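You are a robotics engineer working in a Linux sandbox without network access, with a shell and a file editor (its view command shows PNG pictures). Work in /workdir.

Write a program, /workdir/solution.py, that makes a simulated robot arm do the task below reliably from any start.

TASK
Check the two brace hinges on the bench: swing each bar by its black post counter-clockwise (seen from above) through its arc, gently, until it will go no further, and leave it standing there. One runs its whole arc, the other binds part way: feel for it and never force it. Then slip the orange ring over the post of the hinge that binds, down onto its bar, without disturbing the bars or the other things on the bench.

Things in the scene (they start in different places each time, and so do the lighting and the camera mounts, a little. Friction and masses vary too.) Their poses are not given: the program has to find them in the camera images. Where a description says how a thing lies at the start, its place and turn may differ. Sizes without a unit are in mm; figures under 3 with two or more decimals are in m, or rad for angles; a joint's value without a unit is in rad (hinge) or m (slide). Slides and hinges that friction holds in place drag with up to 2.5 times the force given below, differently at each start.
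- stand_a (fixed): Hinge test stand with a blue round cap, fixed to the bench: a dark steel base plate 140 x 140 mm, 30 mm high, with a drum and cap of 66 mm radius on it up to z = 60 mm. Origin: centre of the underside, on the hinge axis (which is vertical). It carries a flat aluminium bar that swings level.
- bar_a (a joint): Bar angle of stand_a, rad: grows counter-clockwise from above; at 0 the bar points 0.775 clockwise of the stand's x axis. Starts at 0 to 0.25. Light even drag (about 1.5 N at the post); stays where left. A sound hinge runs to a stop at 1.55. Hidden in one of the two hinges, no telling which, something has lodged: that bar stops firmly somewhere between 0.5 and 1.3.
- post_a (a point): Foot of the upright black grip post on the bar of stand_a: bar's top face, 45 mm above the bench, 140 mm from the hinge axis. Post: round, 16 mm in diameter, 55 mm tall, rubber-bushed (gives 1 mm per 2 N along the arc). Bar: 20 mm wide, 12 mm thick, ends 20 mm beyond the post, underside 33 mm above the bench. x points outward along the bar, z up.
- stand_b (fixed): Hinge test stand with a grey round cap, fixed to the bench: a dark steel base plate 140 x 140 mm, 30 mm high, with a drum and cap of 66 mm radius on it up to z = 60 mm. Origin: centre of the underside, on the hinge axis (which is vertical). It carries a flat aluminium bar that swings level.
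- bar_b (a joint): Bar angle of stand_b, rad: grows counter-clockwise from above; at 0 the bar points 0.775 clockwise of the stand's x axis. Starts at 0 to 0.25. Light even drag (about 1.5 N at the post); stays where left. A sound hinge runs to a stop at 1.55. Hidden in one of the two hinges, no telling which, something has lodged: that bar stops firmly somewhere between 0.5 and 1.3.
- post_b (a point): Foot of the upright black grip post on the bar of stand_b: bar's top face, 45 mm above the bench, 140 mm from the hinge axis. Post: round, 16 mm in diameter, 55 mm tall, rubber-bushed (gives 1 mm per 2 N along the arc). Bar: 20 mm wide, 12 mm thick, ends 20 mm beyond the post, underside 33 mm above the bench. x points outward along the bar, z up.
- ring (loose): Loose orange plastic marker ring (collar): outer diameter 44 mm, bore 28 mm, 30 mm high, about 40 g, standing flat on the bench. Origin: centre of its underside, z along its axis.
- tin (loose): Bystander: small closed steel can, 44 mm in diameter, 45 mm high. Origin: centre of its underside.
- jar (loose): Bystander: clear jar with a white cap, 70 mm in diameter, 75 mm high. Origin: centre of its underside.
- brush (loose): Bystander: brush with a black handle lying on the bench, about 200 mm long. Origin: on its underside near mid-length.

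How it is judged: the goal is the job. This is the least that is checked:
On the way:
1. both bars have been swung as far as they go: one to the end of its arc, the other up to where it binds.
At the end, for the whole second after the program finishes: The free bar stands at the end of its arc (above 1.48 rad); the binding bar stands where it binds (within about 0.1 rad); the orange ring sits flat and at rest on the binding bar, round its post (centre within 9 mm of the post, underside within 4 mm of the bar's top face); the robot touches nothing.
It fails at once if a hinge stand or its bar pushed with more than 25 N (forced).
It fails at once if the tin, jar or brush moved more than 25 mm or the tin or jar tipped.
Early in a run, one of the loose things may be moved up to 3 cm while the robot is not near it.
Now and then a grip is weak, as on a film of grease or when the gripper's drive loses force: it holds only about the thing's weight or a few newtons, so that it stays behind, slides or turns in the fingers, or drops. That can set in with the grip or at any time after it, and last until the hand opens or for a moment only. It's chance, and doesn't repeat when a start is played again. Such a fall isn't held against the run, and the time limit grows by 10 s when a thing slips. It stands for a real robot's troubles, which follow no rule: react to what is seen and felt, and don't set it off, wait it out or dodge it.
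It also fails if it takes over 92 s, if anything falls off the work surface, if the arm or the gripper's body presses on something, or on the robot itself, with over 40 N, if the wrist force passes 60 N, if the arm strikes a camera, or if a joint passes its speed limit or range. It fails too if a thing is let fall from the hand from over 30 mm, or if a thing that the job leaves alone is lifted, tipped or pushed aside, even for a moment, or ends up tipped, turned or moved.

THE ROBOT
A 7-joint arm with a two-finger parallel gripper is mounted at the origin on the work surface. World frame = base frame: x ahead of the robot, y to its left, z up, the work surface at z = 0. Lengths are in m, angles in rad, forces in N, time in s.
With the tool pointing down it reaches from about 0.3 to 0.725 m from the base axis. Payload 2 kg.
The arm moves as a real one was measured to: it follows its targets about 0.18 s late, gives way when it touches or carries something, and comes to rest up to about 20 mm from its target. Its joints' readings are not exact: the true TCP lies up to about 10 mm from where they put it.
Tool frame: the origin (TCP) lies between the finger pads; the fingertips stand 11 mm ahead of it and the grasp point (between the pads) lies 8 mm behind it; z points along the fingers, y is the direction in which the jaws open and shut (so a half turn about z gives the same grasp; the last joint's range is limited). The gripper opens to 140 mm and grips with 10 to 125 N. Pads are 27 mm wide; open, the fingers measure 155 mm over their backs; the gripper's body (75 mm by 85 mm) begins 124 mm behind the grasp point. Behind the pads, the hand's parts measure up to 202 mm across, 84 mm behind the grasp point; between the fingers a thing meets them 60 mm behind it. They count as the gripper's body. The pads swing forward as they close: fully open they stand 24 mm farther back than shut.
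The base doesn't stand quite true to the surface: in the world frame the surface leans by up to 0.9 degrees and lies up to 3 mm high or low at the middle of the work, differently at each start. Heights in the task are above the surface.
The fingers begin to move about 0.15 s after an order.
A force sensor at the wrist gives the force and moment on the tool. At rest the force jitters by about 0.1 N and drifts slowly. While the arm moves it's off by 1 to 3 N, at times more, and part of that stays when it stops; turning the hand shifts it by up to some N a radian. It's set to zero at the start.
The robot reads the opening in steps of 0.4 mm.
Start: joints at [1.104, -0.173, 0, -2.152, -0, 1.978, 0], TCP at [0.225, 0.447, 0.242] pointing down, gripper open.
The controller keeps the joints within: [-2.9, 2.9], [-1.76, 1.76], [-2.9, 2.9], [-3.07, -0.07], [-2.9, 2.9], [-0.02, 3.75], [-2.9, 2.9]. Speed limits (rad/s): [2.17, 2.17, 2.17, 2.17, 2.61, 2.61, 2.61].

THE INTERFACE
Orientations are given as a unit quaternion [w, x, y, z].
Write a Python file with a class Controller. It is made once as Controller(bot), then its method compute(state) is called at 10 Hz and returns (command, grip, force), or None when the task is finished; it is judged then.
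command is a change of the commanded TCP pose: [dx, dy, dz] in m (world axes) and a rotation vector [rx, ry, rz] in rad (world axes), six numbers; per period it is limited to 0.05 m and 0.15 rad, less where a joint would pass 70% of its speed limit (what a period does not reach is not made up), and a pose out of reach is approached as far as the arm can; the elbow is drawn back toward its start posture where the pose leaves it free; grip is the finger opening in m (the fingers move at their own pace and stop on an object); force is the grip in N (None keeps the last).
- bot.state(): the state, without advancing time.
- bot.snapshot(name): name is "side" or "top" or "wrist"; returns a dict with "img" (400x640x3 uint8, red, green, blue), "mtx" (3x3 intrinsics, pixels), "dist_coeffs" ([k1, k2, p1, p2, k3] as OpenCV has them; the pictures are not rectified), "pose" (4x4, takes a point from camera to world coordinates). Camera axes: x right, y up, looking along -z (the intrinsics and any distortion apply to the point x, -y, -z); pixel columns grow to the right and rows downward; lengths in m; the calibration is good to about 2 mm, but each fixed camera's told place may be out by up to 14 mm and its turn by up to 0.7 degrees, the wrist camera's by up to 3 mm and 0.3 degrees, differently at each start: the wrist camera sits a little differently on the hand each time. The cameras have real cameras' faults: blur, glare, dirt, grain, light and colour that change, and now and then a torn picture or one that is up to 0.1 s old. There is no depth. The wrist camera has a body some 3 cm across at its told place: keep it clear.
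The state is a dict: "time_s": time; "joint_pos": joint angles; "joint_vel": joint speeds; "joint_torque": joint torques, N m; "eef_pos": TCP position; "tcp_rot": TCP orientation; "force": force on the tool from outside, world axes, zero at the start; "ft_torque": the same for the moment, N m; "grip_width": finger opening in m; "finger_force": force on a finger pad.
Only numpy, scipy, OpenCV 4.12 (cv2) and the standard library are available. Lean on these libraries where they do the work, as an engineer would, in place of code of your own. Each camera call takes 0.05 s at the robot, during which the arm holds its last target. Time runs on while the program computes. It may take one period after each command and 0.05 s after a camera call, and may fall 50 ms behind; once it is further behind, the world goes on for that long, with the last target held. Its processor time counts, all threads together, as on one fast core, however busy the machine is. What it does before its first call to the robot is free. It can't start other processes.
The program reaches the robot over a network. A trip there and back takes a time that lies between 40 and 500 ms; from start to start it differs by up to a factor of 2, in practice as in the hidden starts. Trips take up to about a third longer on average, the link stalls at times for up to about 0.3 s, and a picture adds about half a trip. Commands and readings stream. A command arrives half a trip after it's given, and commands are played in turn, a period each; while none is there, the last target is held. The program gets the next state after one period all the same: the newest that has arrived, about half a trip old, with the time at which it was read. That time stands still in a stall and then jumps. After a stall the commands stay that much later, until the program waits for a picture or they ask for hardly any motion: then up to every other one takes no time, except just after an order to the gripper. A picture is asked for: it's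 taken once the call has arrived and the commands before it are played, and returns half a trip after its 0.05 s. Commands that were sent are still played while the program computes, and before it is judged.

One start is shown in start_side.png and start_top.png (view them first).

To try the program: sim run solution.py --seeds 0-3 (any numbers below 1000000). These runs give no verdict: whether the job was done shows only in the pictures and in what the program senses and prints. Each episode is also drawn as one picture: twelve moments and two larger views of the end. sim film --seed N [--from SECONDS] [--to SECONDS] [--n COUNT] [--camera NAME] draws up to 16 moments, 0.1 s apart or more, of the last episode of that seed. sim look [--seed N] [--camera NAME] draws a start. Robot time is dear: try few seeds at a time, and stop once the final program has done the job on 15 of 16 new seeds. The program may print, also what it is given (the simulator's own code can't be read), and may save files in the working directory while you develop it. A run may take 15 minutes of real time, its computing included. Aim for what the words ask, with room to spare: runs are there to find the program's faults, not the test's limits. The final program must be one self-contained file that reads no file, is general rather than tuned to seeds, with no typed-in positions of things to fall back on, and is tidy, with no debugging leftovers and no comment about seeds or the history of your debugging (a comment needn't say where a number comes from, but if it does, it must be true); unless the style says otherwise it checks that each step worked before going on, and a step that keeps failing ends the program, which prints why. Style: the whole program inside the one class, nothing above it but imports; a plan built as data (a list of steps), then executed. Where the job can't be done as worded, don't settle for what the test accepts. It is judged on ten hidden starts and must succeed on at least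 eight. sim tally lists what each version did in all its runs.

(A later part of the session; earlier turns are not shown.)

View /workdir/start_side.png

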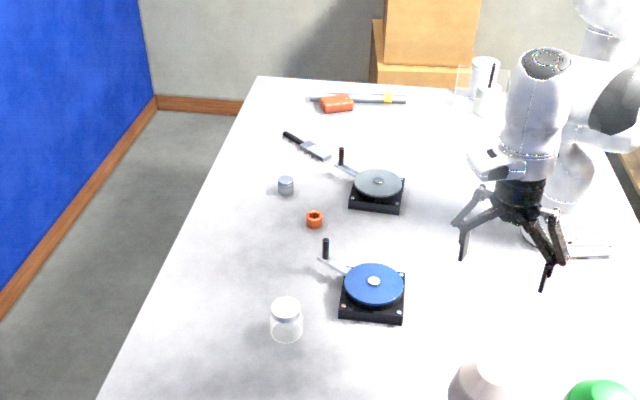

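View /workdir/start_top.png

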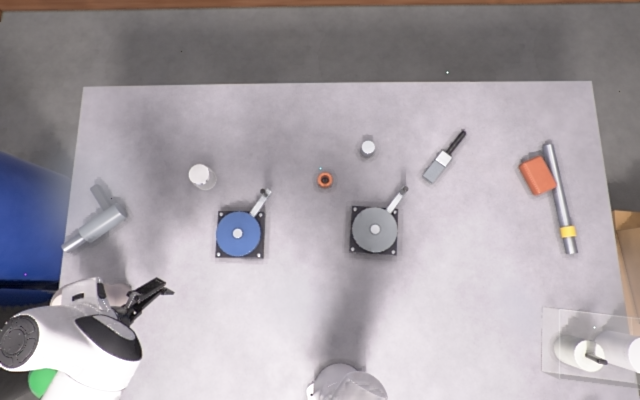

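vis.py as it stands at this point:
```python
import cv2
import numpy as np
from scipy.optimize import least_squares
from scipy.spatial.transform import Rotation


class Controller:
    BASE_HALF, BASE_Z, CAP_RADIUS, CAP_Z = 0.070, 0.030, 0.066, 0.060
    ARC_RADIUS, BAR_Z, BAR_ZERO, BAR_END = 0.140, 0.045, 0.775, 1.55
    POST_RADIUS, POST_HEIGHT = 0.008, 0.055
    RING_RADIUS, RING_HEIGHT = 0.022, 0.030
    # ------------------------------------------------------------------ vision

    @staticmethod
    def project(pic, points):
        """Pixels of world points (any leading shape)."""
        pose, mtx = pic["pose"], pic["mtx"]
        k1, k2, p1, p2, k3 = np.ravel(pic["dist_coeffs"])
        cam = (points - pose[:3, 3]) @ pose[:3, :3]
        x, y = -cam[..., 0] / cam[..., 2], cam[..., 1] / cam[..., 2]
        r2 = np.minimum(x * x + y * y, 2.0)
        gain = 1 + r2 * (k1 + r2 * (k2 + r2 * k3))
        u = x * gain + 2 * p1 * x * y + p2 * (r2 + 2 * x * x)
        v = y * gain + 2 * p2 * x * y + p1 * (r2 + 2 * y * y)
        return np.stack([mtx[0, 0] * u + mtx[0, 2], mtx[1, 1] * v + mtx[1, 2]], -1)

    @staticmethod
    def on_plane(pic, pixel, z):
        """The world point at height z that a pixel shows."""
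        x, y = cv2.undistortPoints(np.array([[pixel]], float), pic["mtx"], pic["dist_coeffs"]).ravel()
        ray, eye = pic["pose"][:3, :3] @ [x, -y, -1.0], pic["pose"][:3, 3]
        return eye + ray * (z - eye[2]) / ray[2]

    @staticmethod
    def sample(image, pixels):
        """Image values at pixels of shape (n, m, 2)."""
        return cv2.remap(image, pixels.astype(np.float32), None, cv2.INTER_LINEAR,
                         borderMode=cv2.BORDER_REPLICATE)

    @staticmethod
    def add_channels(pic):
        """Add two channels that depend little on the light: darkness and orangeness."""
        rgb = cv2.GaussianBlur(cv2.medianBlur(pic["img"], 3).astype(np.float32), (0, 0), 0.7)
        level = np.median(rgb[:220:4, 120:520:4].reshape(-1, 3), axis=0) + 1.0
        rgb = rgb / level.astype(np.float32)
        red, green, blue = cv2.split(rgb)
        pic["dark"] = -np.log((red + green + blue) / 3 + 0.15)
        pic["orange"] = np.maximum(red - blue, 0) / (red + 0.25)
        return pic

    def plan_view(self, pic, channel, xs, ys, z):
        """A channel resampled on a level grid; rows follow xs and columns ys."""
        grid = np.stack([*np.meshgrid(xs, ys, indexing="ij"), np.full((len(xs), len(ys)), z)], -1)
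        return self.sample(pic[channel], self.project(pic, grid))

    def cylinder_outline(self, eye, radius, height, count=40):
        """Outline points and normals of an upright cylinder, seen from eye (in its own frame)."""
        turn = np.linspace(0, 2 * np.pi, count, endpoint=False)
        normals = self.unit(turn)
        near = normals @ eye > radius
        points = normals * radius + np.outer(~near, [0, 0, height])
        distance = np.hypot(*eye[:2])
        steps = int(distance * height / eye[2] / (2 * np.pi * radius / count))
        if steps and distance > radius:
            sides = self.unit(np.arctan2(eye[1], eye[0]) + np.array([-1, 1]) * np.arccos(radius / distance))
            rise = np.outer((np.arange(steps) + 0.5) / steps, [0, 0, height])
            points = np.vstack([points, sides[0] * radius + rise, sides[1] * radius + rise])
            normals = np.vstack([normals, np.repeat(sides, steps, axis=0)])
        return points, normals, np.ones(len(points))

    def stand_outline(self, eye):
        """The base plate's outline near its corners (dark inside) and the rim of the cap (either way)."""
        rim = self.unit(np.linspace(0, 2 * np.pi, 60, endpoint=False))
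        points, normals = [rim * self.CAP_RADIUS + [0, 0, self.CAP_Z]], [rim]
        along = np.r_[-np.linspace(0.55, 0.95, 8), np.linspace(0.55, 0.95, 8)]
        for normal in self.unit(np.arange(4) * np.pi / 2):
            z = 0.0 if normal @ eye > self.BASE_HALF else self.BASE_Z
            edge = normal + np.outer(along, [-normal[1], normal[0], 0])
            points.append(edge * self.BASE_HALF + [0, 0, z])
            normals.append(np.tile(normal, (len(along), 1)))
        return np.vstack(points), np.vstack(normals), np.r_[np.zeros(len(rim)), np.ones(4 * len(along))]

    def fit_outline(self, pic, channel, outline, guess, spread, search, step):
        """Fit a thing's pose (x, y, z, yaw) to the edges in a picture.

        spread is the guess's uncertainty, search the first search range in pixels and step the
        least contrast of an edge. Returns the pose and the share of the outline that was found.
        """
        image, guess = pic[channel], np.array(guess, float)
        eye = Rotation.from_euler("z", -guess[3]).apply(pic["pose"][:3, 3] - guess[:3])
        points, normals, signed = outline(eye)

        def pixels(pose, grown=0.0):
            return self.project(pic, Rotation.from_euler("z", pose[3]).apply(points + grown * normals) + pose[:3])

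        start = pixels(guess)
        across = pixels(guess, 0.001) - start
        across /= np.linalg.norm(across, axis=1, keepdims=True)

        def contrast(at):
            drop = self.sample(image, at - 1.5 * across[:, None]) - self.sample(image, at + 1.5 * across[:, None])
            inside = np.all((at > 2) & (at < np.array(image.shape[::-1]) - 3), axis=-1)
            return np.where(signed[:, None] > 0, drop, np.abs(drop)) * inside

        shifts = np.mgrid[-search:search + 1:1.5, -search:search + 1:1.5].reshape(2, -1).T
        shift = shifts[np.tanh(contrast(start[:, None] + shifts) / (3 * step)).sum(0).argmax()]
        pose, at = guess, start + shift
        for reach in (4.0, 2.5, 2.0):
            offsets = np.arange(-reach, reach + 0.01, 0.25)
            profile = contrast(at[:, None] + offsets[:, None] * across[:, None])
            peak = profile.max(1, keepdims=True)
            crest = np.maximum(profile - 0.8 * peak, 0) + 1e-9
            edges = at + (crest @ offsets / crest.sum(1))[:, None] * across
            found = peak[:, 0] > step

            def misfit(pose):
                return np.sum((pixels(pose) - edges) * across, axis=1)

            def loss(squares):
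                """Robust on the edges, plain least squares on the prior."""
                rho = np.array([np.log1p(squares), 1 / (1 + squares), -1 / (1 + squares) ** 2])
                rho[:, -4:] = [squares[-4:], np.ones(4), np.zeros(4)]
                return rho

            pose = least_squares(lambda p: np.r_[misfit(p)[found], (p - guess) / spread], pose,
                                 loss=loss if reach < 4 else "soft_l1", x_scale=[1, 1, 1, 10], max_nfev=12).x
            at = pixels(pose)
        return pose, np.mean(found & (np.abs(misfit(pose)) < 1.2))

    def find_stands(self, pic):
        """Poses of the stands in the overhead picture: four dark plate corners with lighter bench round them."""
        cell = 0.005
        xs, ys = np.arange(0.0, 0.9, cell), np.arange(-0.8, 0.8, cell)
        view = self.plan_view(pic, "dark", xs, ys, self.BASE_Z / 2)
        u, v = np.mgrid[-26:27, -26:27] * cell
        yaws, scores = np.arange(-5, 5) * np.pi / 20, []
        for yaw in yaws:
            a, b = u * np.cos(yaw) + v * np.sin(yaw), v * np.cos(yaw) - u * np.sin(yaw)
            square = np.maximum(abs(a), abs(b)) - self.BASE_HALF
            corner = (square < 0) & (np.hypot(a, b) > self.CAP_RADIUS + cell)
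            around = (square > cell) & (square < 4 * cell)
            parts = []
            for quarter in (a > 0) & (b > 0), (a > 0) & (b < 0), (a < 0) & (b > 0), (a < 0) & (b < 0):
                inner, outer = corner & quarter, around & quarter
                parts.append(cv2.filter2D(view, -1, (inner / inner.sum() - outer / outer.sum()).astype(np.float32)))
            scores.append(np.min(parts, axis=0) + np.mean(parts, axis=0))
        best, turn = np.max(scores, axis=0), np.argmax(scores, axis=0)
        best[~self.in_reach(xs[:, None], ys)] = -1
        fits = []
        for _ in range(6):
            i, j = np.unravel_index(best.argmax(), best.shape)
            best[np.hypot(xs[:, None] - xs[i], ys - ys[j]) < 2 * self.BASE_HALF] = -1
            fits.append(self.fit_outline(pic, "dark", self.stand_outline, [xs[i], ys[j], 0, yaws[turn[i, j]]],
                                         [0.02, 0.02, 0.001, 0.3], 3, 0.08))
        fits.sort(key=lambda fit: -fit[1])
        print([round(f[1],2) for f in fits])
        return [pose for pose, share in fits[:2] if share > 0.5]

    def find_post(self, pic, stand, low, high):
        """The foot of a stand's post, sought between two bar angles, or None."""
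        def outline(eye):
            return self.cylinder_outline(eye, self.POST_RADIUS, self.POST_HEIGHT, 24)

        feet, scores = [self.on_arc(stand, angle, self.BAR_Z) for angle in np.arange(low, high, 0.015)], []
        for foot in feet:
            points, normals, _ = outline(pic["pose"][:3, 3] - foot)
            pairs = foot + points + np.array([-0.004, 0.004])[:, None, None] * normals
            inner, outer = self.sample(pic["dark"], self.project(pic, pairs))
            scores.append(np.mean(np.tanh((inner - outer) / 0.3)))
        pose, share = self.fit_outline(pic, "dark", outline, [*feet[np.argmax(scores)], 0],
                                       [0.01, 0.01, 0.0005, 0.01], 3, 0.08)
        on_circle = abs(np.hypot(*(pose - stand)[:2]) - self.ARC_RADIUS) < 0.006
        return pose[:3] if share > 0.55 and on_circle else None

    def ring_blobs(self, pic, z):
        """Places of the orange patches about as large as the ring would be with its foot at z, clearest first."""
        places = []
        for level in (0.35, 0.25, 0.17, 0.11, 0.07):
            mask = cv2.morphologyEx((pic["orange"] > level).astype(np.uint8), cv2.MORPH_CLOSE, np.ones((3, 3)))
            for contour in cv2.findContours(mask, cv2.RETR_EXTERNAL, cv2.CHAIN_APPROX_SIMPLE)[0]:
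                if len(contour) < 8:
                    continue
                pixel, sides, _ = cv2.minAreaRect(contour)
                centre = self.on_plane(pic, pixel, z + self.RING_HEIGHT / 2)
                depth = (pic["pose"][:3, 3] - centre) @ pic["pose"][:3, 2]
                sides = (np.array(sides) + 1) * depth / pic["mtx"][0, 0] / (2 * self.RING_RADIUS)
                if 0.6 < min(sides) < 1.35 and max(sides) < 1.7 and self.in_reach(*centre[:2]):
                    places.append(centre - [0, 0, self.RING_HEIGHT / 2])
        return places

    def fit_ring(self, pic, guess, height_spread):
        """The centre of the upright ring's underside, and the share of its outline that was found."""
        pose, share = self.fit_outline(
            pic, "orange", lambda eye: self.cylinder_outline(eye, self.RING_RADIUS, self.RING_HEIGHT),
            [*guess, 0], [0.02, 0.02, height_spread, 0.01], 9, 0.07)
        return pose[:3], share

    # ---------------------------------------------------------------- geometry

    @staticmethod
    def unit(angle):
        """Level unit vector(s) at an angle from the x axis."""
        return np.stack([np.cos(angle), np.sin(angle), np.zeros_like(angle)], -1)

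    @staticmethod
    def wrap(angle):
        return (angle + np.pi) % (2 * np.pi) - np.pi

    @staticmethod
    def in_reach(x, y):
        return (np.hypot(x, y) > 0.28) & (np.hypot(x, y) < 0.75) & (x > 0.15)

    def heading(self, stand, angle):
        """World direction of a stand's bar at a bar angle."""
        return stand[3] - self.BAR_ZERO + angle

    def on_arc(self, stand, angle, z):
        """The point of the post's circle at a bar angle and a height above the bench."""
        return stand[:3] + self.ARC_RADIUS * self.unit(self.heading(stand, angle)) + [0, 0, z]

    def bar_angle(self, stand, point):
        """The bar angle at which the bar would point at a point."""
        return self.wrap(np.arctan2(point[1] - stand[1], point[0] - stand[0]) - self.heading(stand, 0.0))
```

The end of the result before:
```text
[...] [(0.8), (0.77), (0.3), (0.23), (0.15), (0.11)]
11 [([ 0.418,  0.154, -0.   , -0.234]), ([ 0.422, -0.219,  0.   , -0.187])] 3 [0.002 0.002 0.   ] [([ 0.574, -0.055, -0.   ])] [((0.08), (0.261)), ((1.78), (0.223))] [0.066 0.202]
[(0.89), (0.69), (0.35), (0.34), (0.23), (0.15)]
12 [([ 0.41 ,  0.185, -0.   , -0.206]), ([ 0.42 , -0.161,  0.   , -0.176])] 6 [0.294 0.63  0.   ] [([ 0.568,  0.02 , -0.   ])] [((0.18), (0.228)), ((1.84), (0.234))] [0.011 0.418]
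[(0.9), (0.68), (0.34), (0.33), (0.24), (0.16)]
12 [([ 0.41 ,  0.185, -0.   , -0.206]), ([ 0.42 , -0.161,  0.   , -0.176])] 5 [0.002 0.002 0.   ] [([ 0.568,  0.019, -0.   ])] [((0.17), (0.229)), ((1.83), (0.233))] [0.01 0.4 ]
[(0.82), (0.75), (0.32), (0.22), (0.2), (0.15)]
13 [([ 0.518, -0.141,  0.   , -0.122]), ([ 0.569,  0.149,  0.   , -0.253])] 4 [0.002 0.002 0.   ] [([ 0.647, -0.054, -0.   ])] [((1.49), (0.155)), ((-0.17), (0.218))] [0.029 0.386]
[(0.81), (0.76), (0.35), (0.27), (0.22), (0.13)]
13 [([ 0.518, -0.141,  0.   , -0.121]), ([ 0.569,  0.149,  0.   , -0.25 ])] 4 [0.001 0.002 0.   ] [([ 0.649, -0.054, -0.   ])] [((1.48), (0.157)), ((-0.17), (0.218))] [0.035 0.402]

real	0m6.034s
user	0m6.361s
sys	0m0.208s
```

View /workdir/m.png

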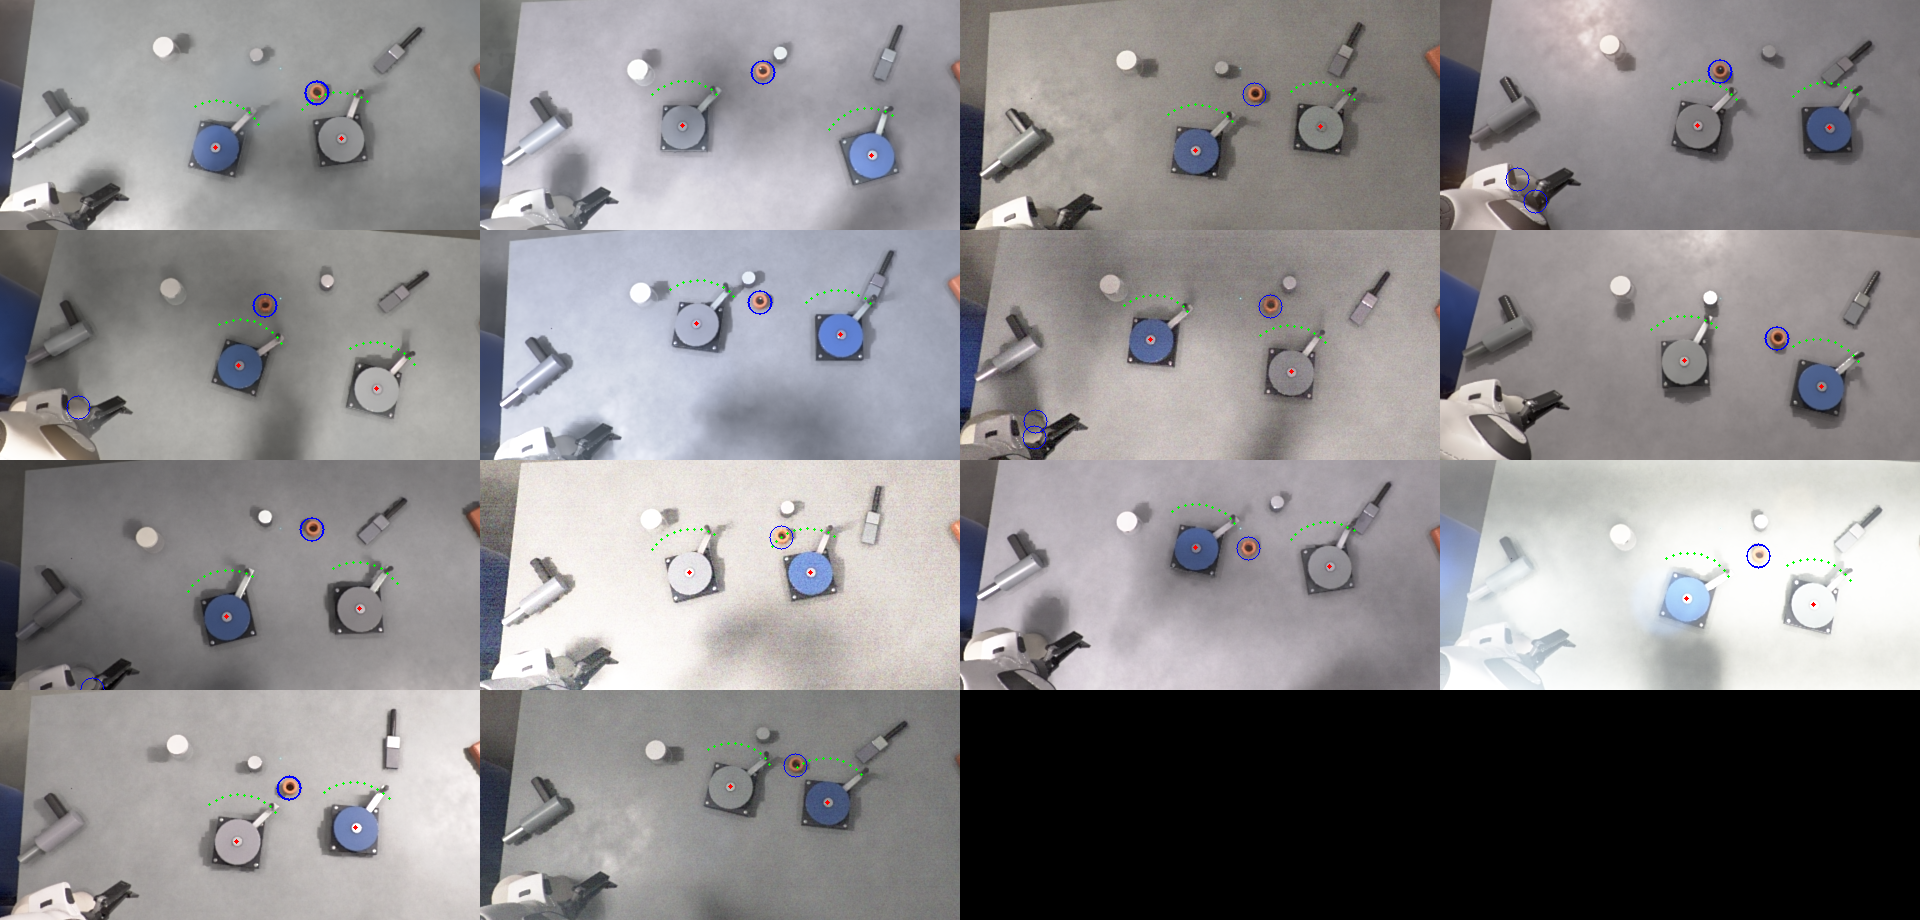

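```bash
cd /workdir; python3 - <<'E'
s=open('vision.txt').read()
a=s.index('            fits.append(self.fit_outline(pic, "dark", self.stand_outline'); b=s.index('    def find_post')
s=s[:a]+'''            fits.append(self.fit_stand(pic, [xs[i], ys[j], 0, yaws[turn[i, j]]], 0.001, 3))
        fits.sort(key=lambda fit: -fit[1])
        return [pose for pose, share in fits[:2] if share > 0.5]

    def fit_stand(self, pic, guess, height_spread, search):
        """A stand's pose, and the share of its outline that was found."""
        fits = [self.fit_outline(pic, "dark", self.stand_outline, np.add(guess, [0, 0, 0, turn]),
                                 [0.03, 0.03, height_spread, 0.3], search, 0.08) for turn in (0, -0.13, 0.13)]
        return max(fits, key=lambda fit: fit[1])

'''+s[b:]
open('vision.txt','w').write(s)
E
cat > main.txt <<'E'
import cv2
import numpy as np
from scipy.optimize import least_squares
from scipy.spatial.transform import Rotation


class Controller:
    """Swings two hinges to their stops by feel, then marks the one that binds with the ring.

    The overhead camera finds the things roughly and the wrist camera measures them from close by.
    Each post is pushed round its arc with the back of the shut fingers, so that the bar is never
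    held against its hinge. Poses are (x, y, z, yaw); the hand always points down.
    """

    # The things on the bench.
    BASE_HALF, BASE_Z, CAP_RADIUS, CAP_Z = 0.070, 0.030, 0.066, 0.060
    ARC_RADIUS, BAR_Z, BAR_LENGTH, BAR_HALF_WIDTH = 0.140, 0.045, 0.160, 0.010
    BAR_ZERO, BAR_START, BAR_BINDS, BAR_END = 0.775, 0.25, (0.5, 1.3), 1.55
    POST_RADIUS, POST_HEIGHT = 0.008, 0.055
    RING_RADIUS, RING_HEIGHT = 0.022, 0.030

    # The hand, and how it is used.
    PERIOD = 0.1
    LAG = 3                  # periods from a command to the reading that shows it
    FINGER = 0.0075          # thickness of a finger
    RING_OPENING = 0.068
    GRIP_FORCE = 30.0
    GRASP_Z = 0.019          # TCP above the ring's underside
    PUSH_Z = 0.085           # TCP above the bench while it pushes a post
    TRAVEL_Z = 0.145         # clears the posts, also with the ring in the hand
    LOOK_Z = 0.21
    PUSH_SPEED = 0.030
    PUSH_LEAD = 0.030        # the target leads the hand by no more than this, which bounds the force
    STOP_FORCE = 5.5         # rise over the running drag that means a stop
    TOUCH_FORCE = 3.5
    TRIES = 4

    def __init__(self, bot):
        self.bot = bot
        self.state = None
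        self.hinges = [{}, {}]
        self.binding = None
        self.overhead = None
        self.ring = None         # where the ring was last seen
        self.held = None         # the ring's underside relative to the TCP, in the hand's level frame
        self.opening = 0.0
        self.program = self.execute(self.make_plan())

    def compute(self, state):
        self.state = state
        return next(self.program, None)

    # -------------------------------------------------------------------- plan

    def make_plan(self):
        """The steps. One that fails sends the plan 'back' that many steps; 'when' makes one optional."""
        plan = [dict(name="survey the bench", do=self.survey)]
        for label, hinge in zip(("near", "far"), self.hinges):
            in_arc = lambda hinge=hinge: self.arc_distance(hinge["stand"], self.ring) < 0.04
            plan += [
                dict(name=f"measure the {label} hinge", do=self.measure_hinge, args=[hinge]),
                dict(name=f"take the ring out of the {label} arc", do=self.pick_ring, when=in_arc),
                dict(name="put the ring aside", do=self.park_ring, when=lambda: self.held is not None, back=1),
                dict(name=f"swing the {label} bar", do=self.swing, args=[hinge], back=3),
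            ]
        return plan + [
            dict(name="tell which hinge binds", do=self.compare_hinges),
            dict(name="pick up the ring", do=self.pick_ring),
            dict(name="slip the ring over the post", do=self.thread_ring, back=1),
            dict(name="check the result", do=self.check_result, back=2),
        ]

    def execute(self, plan):
        """Run the steps, each a generator of commands that raises RuntimeError if its check fails."""
        self.start_motion()
        failures = [0] * len(plan)
        index = 0
        while index < len(plan):
            step = plan[index]
            try:
                if "when" not in step or step["when"]():
                    print(f"{self.state['time_s']:5.1f} s  {step['name']}")
                    yield from step["do"](*step.get("args", []))
                index += 1
            except RuntimeError as problem:
                print(f"{self.state['time_s']:5.1f} s  failed: {problem}")
                yield from self.rise(self.TRAVEL_Z)
                failures[index] += 1
                if failures[index] >= self.TRIES:
                    print(f"Giving up: could not {step['name']}: {problem}")
                    return
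                index -= step.get("back", 0)
        print(f"{self.state['time_s']:5.1f} s  done")

    @staticmethod
    def require(condition, problem):
        if not condition:
            raise RuntimeError(problem)

    # ------------------------------------------------------------- hinge steps

    def survey(self):
        """Find the stands and the ring in the overhead picture."""
        yield from self.hold(1)
        self.overhead = self.picture("top")
        stands = self.find_stands(self.overhead)
        self.require(len(stands) == 2, "the two stands are not both in view")
        self.ring = self.find_ring(self.overhead, 0.0)
        self.require(self.ring is not None, "the ring is not in view")
        stands.sort(key=lambda stand: np.linalg.norm(stand[:2] - self.goal[:2]))
        for hinge, stand in zip(self.hinges, stands):
            hinge.update(overhead=stand, stand=stand, angle=self.BAR_START / 2)

    def look_at_hinge(self, hinge, doubt=0.25):
        """Measure a stand and its post from above, the bar being within doubt of the angle on record."""
        angle = hinge["angle"]
        heading = self.heading(hinge["stand"], angle)
        place = self.on_arc(hinge["stand"], angle, self.LOOK_Z) + self.turned(heading, [0.04, -0.04, 0])
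        yield from self.travel(place, heading)
        for _ in range(3):
            pic = yield from self.still_picture()
            stand, share = self.fit_stand(pic, hinge["stand"], 0.01, 30)
            post = self.find_post(pic, stand, angle - doubt, angle + doubt) if share > 0.55 else None
            if post is not None:
                hinge.update(stand=stand, post=post, angle=self.bar_angle(stand, post))
                return pic
        raise RuntimeError("the wrist camera does not find the stand and its post")

    def measure_hinge(self, hinge):
        self.opening = 0.0
        pic = yield from self.look_at_hinge(hinge)
        seen = self.find_ring(pic, hinge["stand"][2], near=self.ring)
        if seen is not None:
            self.ring = seen

    def push_pose(self, stand, angle):
        """The hand's pose with the back of its shut fingers against the post at a bar angle."""
        heading = self.heading(stand, angle)
        behind = self.turned(heading, [0, -self.POST_RADIUS - self.FINGER, 0])
        return np.r_[self.on_arc(stand, angle, self.PUSH_Z) + behind, heading]

    def swing(self, hinge):
        """Push the post round until it will go no further, back off, and see where it stands."""
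        stand, angle = hinge["stand"], hinge["angle"] - 0.11
        self.opening = 0.0
        start = self.push_pose(stand, angle)
        yield from self.travel([*start[:2], stand[2] + self.TRAVEL_Z - 0.015], start[3])
        yield from self.settle(0.003)
        touched = yield from self.lower(start[2], 0.05)
        self.require(not touched, "the fingers met something on the way down")
        felt = yield from self.push(stand, angle)
        hinge["angle"] = min(felt, self.BAR_END)
        yield from self.move(self.push_pose(stand, felt - 0.13), 0.08)
        yield from self.hold(2)
        yield from self.look_at_hinge(hinge)
        print(f"         stop felt at {felt:.2f} rad, bar seen at {hinge['angle']:.2f} rad")
        self.require(abs(hinge["angle"] - felt) < 0.1, "the bar does not stand where the stop was felt")
        self.require(hinge["angle"] > self.BAR_BINDS[0] - 0.07, "the bar stopped too early")

    def push(self, stand, angle):
        """Follow the arc from a bar angle until the resistance rises over the drag; returns the angle there."""
        behind = np.arctan2(self.POST_RADIUS + self.FINGER, self.ARC_RADIUS)
        trace, over = [], 0
        while True:
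            reached = self.bar_angle(stand, self.state["eef_pos"]) + behind
            tangent = self.unit(self.heading(stand, reached) + np.pi / 2)
            resistance = -tangent @ self.state["force"]
            trace.append((reached, resistance))
            drag = np.median([f for a, f in trace if 0.07 < reached - a < 0.3] or [trace[0][1]])
            excess = resistance - drag
            if reached < self.BAR_BINDS[0] - 0.07:
                excess /= 2      # the drag itself sets in here
            over = over + 1 if excess > self.STOP_FORCE else 0
            if over >= 2 or reached > self.BAR_END + 0.15:
                return reached - resistance / 2000 / self.ARC_RADIUS
            self.require(len(trace) * self.PERIOD < 25, "the hand makes no headway along the arc")
            if (angle - reached) * self.ARC_RADIUS < self.PUSH_LEAD and not over:
                pace = np.clip(1.4 - 1.4 * excess / self.STOP_FORCE, 0.25, 1.0)
                angle += pace * self.PUSH_SPEED * self.PERIOD / self.ARC_RADIUS
            self.goal = self.push_pose(stand, angle)
            yield self.command(np.eye(3) - np.outer(tangent, tangent))

    def compare_hinges(self):
        """Exactly one bar must stand at the end of its arc; the other one binds."""
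        self.binding, free = sorted(self.hinges, key=lambda hinge: hinge["angle"])
        if free["angle"] < self.BAR_END - 0.08:
            for hinge in free, self.binding:
                yield from self.swing(hinge)
            self.binding, free = sorted(self.hinges, key=lambda hinge: hinge["angle"])
        self.require(free["angle"] > self.BAR_END - 0.08, "neither bar runs its whole arc")
        self.require(self.binding["angle"] < self.BAR_BINDS[1] + 0.1, "neither bar binds")

    # -------------------------------------------------------------- ring steps

    def bench_height(self, point):
        """Height of the bench at a point, from the stands that have been measured."""
        stands = np.array([hinge["stand"] for hinge in self.hinges if "post" in hinge])
        return np.average(stands[:, 2], weights=1 / np.sum((stands[:, :2] - point[:2]) ** 2, axis=1))

    def look_for_ring(self):
        """Find the ring with the wrist camera: first where it was last seen, then from higher up."""
        for height in (self.TRAVEL_Z, 0.3, self.TRAVEL_Z):
            bench, yaw = self.bench_height(self.ring), np.arctan2(self.ring[1], self.ring[0])
            yield from self.travel([*self.ring[:2], bench + height] + 0.05 * self.unit(yaw), yaw)
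            pic = yield from self.still_picture()
            seen = self.find_ring(pic, bench)
            if seen is not None:
                close = np.linalg.norm(seen[:2] - self.ring[:2]) < 0.06 and height == self.TRAVEL_Z
                self.ring = seen
                if close:
                    return pic
        yield from self.travel(self.home[:3], self.home[3])
        yield from self.hold(self.LAG)
        seen = self.find_ring(self.picture("top"), 0.0)
        self.require(seen is not None, "the ring is nowhere to be seen standing upright")
        self.ring = seen
        raise RuntimeError("the ring was not where it was expected")

    def pick_ring(self):
        """Grasp the ring across its outside, lift it, and see how it sits in the hand."""
        if self.held is not None and self.gripping():
            if (yield from self.look_in_hand()) is not None:
                return
            yield from self.park_ring()
        self.held, self.opening = None, self.RING_OPENING
        pic = yield from self.look_for_ring()
        yaw = self.grasp_yaw(pic)
        yield from self.travel(self.ring + [0, 0, self.TRAVEL_Z - 0.015], yaw)
        yield from self.move([*self.ring[:2], self.ring[2] + 0.065, yaw], 0.12)
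        yield from self.settle(0.002)
        if (yield from self.lower(self.ring[2] + self.GRASP_Z, 0.04)):
            self.require(self.goal[2] < self.ring[2] + self.GRASP_Z + 0.008, "a finger landed on something")
            yield from self.move(self.goal + [0, 0, 0.005, 0], 0.05)
        self.opening = 0.0
        yield from self.hold(self.LAG + 4)
        if not self.gripping():
            yield from self.let_go()
            raise RuntimeError("the fingers did not close on the ring")
        self.held = np.array([0, 0, -self.GRASP_Z])
        yield from self.move(self.goal + [0, 0, 0.02, 0], 0.08)
        yield from self.rise(self.ring[2] + self.TRAVEL_Z)
        self.require((yield from self.look_in_hand()) is not None, "the ring does not sit upright in the hand")

    def gripping(self):
        return abs(self.state["grip_width"] - 2 * self.RING_RADIUS) < 0.005

    def let_go(self):
        self.held, self.opening = None, self.RING_OPENING
        yield from self.hold(self.LAG + 3)

    def look_in_hand(self):
        """Measure the held ring; returns the picture, or None if the ring is not upright between the pads."""
        for _ in range(2):
            pic = yield from self.still_picture()
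            if not self.gripping():
                break
            tcp, yaw = pic["tcp"], self.goal[3]
            ring, share = self.fit_ring(pic, tcp + self.turned(yaw, self.held), 0.006)
            if share > 0.6:
                self.held = self.turned(-yaw, ring - tcp)
                return pic
        return None

    def carry(self, place, yaw):
        """Travel with the ring, noting where it was last held in case it drops."""
        for command in self.travel(place, yaw):
            self.require(self.gripping(), "the ring has dropped")
            self.ring = np.r_[self.state["eef_pos"][:2], self.ring[2]]
            yield command

    def park_ring(self):
        """Stand the held ring on a clear patch of bench, out of both arcs."""
        spot = self.clear_spot()
        yield from self.carry(spot + [0, 0, self.TRAVEL_Z], self.goal[3])
        yield from self.move([*spot[:2], spot[2] - self.held[2] + 0.02, self.goal[3]], 0.15)
        yield from self.lower(spot[2] + 0.008, 0.03)
        yield from self.let_go()
        self.ring = spot
        yield from self.rise(spot[2] + self.TRAVEL_Z)

    def thread_ring(self):
        """Measure post and ring in one picture, so that the camera's own error cancels, and lower the ring."""
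        hinge = self.binding
        stand, angle = hinge["stand"], hinge["angle"]
        yaw = self.heading(stand, angle)
        above = [0, 0, self.POST_HEIGHT + 0.012]
        yield from self.carry(hinge["post"] + above - self.turned(yaw, self.held - [0.035, -0.035, 0]), yaw)
        pic = yield from self.look_in_hand()
        self.require(pic is not None, "the ring does not sit upright in the hand")
        post = self.find_post(pic, stand, angle - 0.15, angle + 0.15)
        self.require(post is not None, "the post is not to be seen")
        seated = post - self.turned(yaw, self.held)
        yield from self.move([*(seated + above), yaw], 0.06)
        yield from self.settle(0.001)
        self.require(self.gripping(), "the ring has dropped")
        yield from self.lower(seated[2] - 0.008, 0.03)
        self.require(self.goal[2] < seated[2] + 0.008, "the ring caught on the post")
        if self.gripping():
            pic = yield from self.look_in_hand()
            if pic is not None:
                self.require(pic["tcp"][2] + self.held[2] < post[2] + 0.012, "the ring slid up in the fingers")
        yield from self.let_go()
        self.ring = post
        yield from self.move(self.goal + [0, 0, 0.03, 0], 0.06)
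        yield from self.rise(stand[2] + self.TRAVEL_Z)

    def check_result(self):
        """The ring must lie on the bar round the post, and the bar stand where it bound."""
        hinge = self.binding
        bound = hinge["angle"]
        pic = yield from self.look_at_hinge(hinge)
        ring, share = self.fit_ring(pic, hinge["post"], 0.003)
        offset = np.linalg.norm(ring[:2] - hinge["post"][:2])
        print(f"         ring {offset * 1000:.1f} mm off the post, bar at {hinge['angle']:.2f} rad")
        self.require(share > 0.5 and offset < 0.009, "the ring is not round the post")
        if hinge["angle"] < bound - 0.05:
            yield from self.swing(hinge)

    # --------------------------------------------------------------- clearance

    def arc_distance(self, stand, points):
        """Distance of points from all the places where a stand's bar may come to rest."""
        angles, radii = np.meshgrid(np.linspace(self.BAR_BINDS[0], self.BAR_END, 16), np.linspace(0.06, 0.15, 7))
        bars = stand[:2] + radii.reshape(-1, 1) * self.unit(self.heading(stand, angles.ravel()))[:, :2]
        return np.linalg.norm(points[..., None, :2] - bars, axis=-1).min(-1)

    def clutter(self, pic, xs, ys):
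        """How much there is to be seen on the bench, on a level grid: the strength of the edges."""
        view = cv2.GaussianBlur(self.plan_view(pic, "dark", xs, ys, self.ring[2] + 0.02), (0, 0), 1.0)
        return np.hypot(*np.gradient(view))

    def clear_spot(self):
        """The nearest patch of bare bench with room for the hand, in the overhead picture."""
        cell = 0.004
        xs, ys = self.ring[0] + np.arange(-0.3, 0.3, cell), self.ring[1] + np.arange(-0.3, 0.3, cell)
        grid = np.stack(np.meshgrid(xs, ys, indexing="ij"), -1)
        shift = np.mean([hinge["overhead"] - hinge["stand"] for hinge in self.hinges if "post" in hinge], axis=0)
        edges = self.clutter(self.overhead, xs + shift[0], ys + shift[1])
        cost = cv2.dilate(edges, cv2.getStructuringElement(cv2.MORPH_ELLIPSE, (37, 37)))
        cost = cost + 0.1 * np.linalg.norm(grid - self.ring[:2], axis=-1)
        cost += abs(np.linalg.norm(grid, axis=-1) - 0.5) > 0.17
        for hinge in self.hinges:
            cost[::2, ::2] += self.arc_distance(hinge["stand"], grid[::2, ::2]) < 0.075
        coarse = cost[::2, ::2]
        spot = grid[::2, ::2][np.unravel_index(coarse.argmin(), coarse.shape)]
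        return np.r_[spot, self.bench_height(spot)]

    def grasp_yaw(self, pic):
        """The turn of the hand that keeps it farthest from the hinges and from whatever else is near the ring."""
        obstacles = []       # x, y, radius, and the hand's half sizes at that obstacle's height
        for hinge in self.hinges:
            stand, radial = hinge["stand"], self.unit(self.heading(hinge["stand"], hinge["angle"]))
            corners = [self.turned(stand[3], [a, b, 0]) for a in (-0.06, 0, 0.06) for b in (-0.06, 0, 0.06)]
            obstacles += [[*(stand[:3] + corner)[:2], 0.014, 0.014, 0.043] for corner in corners]
            obstacles += [[*stand[:2], self.CAP_RADIUS, 0.014, 0.06]]
            obstacles += [[*(stand[:3] + r * radial)[:2], 0.012, 0.014, 0.046] for r in np.arange(0.07, 0.16, 0.01)]
            obstacles += [[*self.on_arc(stand, hinge["angle"], 0)[:2], self.POST_RADIUS, 0.02, 0.09]]
        obstacles = np.array(obstacles)
        span = np.arange(-0.08, 0.081, 0.002)
        edges = self.clutter(pic, self.ring[0] + span, self.ring[1] + span)
        x, y = np.meshgrid(span, span, indexing="ij")
        turns, scores = np.linspace(-np.pi / 2, np.pi / 2, 25), []
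        for turn in turns:
            cos, sin = np.cos(self.goal[3] + turn), np.sin(self.goal[3] + turn)
            local = abs((obstacles[:, :2] - self.ring[:2]) @ [[cos, -sin], [sin, cos]])
            room = np.min(np.linalg.norm(np.maximum(local - obstacles[:, 3:], 0), axis=1) - obstacles[:, 2])
            under = (abs(x * cos + y * sin) < 0.022) & (abs(abs(y * cos - x * sin) - 0.052) < 0.018)
            scores.append(min(room, 0.02) - 0.3 * edges[under].mean() - 0.001 * abs(turn))
        return self.goal[3] + turns[np.argmax(scores)]

    # ------------------------------------------------------------------ motion

    def start_motion(self):
        """The goal is where the hand should be; the trim is added to it to make up for the arm's sag and friction."""
        self.sent = self.state["eef_pos"].copy(), self.hand_rotation()
        x_axis = self.sent[1].apply([1, 0, 0])
        self.goal = np.r_[self.sent[0], np.arctan2(x_axis[1], x_axis[0])]
        self.home = self.goal.copy()
        self.trim = np.zeros(6)
        self.history = [self.goal] * self.LAG

    def hand_rotation(self):
        return Rotation.from_quat(self.state["tcp_rot"], scalar_first=True)

    @staticmethod
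    def pointing_down(yaw):
        return Rotation.from_euler("xz", [np.pi, yaw])

    def command(self, servo=None):
        """One period's command toward the goal. servo projects onto the directions in which to adjust the trim."""
        if servo is not None:
            due = self.history[0]
            self.trim[:3] += 0.2 * servo @ (due[:3] - self.state["eef_pos"])
            self.trim[3:5] += 0.15 * (self.pointing_down(due[3]) * self.hand_rotation().inv()).as_rotvec()[:2]
            self.trim = np.clip(self.trim, -np.repeat([0.02, 0.05], 3), np.repeat([0.02, 0.05], 3))
        self.history = self.history[1:] + [self.goal.copy()]
        position = self.goal[:3] + self.trim[:3]
        rotation = Rotation.from_rotvec(self.trim[3:]) * self.pointing_down(self.goal[3])
        step = np.r_[position - self.sent[0], (rotation * self.sent[1].inv()).as_rotvec()]
        self.sent = position, rotation
        return step, self.opening, self.GRIP_FORCE

    def hold(self, periods):
        for _ in range(periods):
            yield self.command()

    def move(self, pose, speed):
        """A smooth straight move at a mean speed."""
        start, change = self.goal, np.asarray(pose) - self.goal
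        distance = np.linalg.norm(change[:3])
        seconds = max(distance / speed, abs(change[3]) / 0.8, 2.5 * np.sqrt(distance))
        for share in np.linspace(0, 1, int(np.ceil(seconds / self.PERIOD)) + 1)[1:]:
            self.goal = start + change * share ** 2 * (3 - 2 * share)
            yield self.command()

    def rise(self, z):
        if self.goal[2] < z:
            yield from self.move([*self.goal[:2], z, self.goal[3]], 0.15)

    def travel(self, place, yaw):
        """Move to a place above the posts, first rising clear of them."""
        if self.goal[2] < self.TRAVEL_Z - 0.03:
            yield from self.rise(self.TRAVEL_Z)
        yield from self.move([*place, yaw], 0.22)

    def settle(self, tolerance):
        """Trim until the hand has stayed within tolerance of the goal, sideways, for a few periods."""
        yield from self.hold(self.LAG)
        good = 0
        for _ in range(30):
            good = good + 1 if np.linalg.norm((self.goal[:3] - self.state["eef_pos"])[:2]) < tolerance else 0
            if good >= 3:
                return
            yield self.command(np.eye(3))

    def lower(self, z, speed):
        """Go straight down to z. If something resists, stop there, ease off and return True."""
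        forces = [self.state["force"][2]]
        waiting = self.LAG + 1
        while waiting:
            if self.state["force"][2] - np.median(forces) > self.TOUCH_FORCE:
                self.goal = np.r_[self.goal[:2], self.state["eef_pos"][2], self.goal[3]]
                return True
            forces.append(self.state["force"][2])
            waiting -= self.goal[2] <= z
            self.goal = np.r_[self.goal[:2], max(z, self.goal[2] - speed * self.PERIOD), self.goal[3]]
            yield self.command(np.diag([1.0, 1.0, 0.0]))
        return False

    def still_picture(self):
        """A wrist picture, taken once the arm has come to rest."""
        yield from self.hold(self.LAG)
        for _ in range(15):
            if np.abs(self.state["joint_vel"]).max() < 0.02:
                break
            yield self.command()
        return self.picture("wrist")

    def picture(self, camera):
        pic = self.add_channels(self.bot.snapshot(camera))
        self.state = self.bot.state()
        pic["tcp"] = self.state["eef_pos"]
        return pic

E
python3 - <<'E'
s=open('/workdir/vision.txt').read()
s=s.replace('''    # ---------------------------------------------------------------- geometry
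''','''    def find_ring(self, pic, z, near=None):
        """The ring standing upright on the bench at height z (and near a point, if given), or None."""
        for place in self.ring_blobs(pic, z):
            if near is None or np.linalg.norm((place - near)[:2]) < 0.08:
                ring, share = self.fit_ring(pic, place, 0.002)
                if share > 0.6:
                    return ring
        return None

    # ---------------------------------------------------------------- geometry

    @staticmethod
    def turned(yaw, vector):
        return Rotation.from_euler("z", yaw).apply(vector)
''')
open('/workdir/solution.py','w').write(open('/workdir/main.txt').read()+s)
E
cat > devtail.txt <<'E'


Base = Controller
import pickle, time
class Controller(Base):
    def __init__(self, bot):
        self.log=[]; self.pics=[]; self.fits=[]
        Base.__init__(self, bot)
    def picture(self, camera):
        p=Base.picture(self,camera); p['t']=self.state['time_s']; p['cam']=camera; p['fits']=[]; self.pics.append(p); return p
    def fit_outline(self, pic, channel, outline, guess, spread, search, step):
        pose,share=Base.fit_outline(self,pic,channel,outline,guess,spread,search,step)
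        pts=outline(self.turned(-pose[3],pic['pose'][:3,3]-pose[:3]))[0]
        pic['fits'].append((channel,np.array(guess),pose,share,self.project(pic,self.turned(pose[3],pts)+pose[:3])))
        return pose,share
    def compute(self, st):
        try: r=Base.compute(self,st)
        except Exception:
            import traceback; print(traceback.format_exc()); r=None
        self.log.append((st,self.goal.copy(),self.trim.copy(),self.opening))
        if r is None or st['time_s']>90.5:
            f='data/r%d.pkl'%(time.time()*1000%1e9)
            pickle.dump((self.log,[{k:v for k,v in p.items() if k not in('dark','orange')} for p in self.pics]),open(f,'wb')); print(f)
            return None
        return r
E
cat > dev.sh <<'E'
cat solution.py devtail.txt > dev.py
sim run dev.py --seeds $1 | tee last.txt
python3 - <<'P'
import re,os
for b in re.split(r'(?m)^(?=seed \d+: )',open('last.txt').read()):
    m=re.match(r'seed (\d+)',b); f=re.search(r'data/r\d+.pkl',b)
    if m and f: os.replace(f[0],f'data/s{m[1]}.pkl')
P
E
cat > show.py <<'E'
import pickle,cv2,numpy as np,sys
np.set_printoptions(precision=4,suppress=True,linewidth=170)
log,pics=pickle.load(open(f'data/s{sys.argv[1]}.pkl','rb')); ims=[]
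for p in pics:
    im=cv2.resize(p['img'][...,::-1],None,fx=1.5,fy=1.5)
    for ch,g,pose,sh,px in p['fits']:
        if p['cam']=='wrist': print(round(p['t'],1),ch,len(px),pose,round(sh,2),'tcp',p['tcp'])
        if sh>.45:
            for q in px[::2]: cv2.circle(im,tuple(np.round((q+.5)*1.5-.5).astype(int)),1,(0,255,0),-1)
    im=im[:450,180:780].copy(); cv2.putText(im,'%.1f'%p['t'],(5,20),0,.7,(0,0,255),2); ims.append(im)
ims+=[ims[0]*0]*(-len(ims)%4)
cv2.imwrite('m.png',np.vstack([np.hstack(ims[i:i+4]) for i in range(0,len(ims),4)]))
E
cat > tr.py <<'E'
import pickle,numpy as np,sys
np.set_printoptions(precision=1,suppress=True,linewidth=170,floatmode='fixed',sign=' ')
log,pics=pickle.load(open(f'data/s{sys.argv[1]}.pkl','rb'))
for st,g,tr,o in log:
    if float(sys.argv[2])<=st['time_s']<=float(sys.argv[3]): print('%.2f'%st['time_s'],g[:3]*1e3,'%.2f'%g[3],'err',(st['eef_pos']-g[:3])*1e3,'trim',tr[:5]*1e3,'F',st['force'],'w %.1f %.0f'%(st['grip_width']*1e3,st['finger_force']))
E
bash dev.sh 2
```

```text
seed 2: ran (67.39 s, 0.85 s of it while the program computed)
  peaks (forces smoothed over 0.04 s; joint_speed as a share of its limit): {'wrist_N': 13.47, 'joint_speed': 0.6}
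  printed:
      0.0 s  survey the bench
      0.3 s  measure the near hinge
      5.2 s  swing the near bar
             stop felt at 1.21 rad, bar seen at 1.15 rad
     18.4 s  measure the far hinge
     23.0 s  swing the far bar
             stop felt at 1.61 rad, bar seen at 1.54 rad
     38.9 s  tell which hinge binds
     38.9 s  pick up the ring
     48.2 s  slip the ring over the post
     53.7 s  failed: the ring caught on the post
     54.2 s  pick up the ring
     54.8 s  slip the ring over the post
     63.9 s  check the result
             ring 5.1 mm off the post, bar at 1.16 rad
     66.0 s  done
    data/r213759971.pkl
seed 2 drawn, picture: /workdir/pics/film_16_2.png
1 run
```

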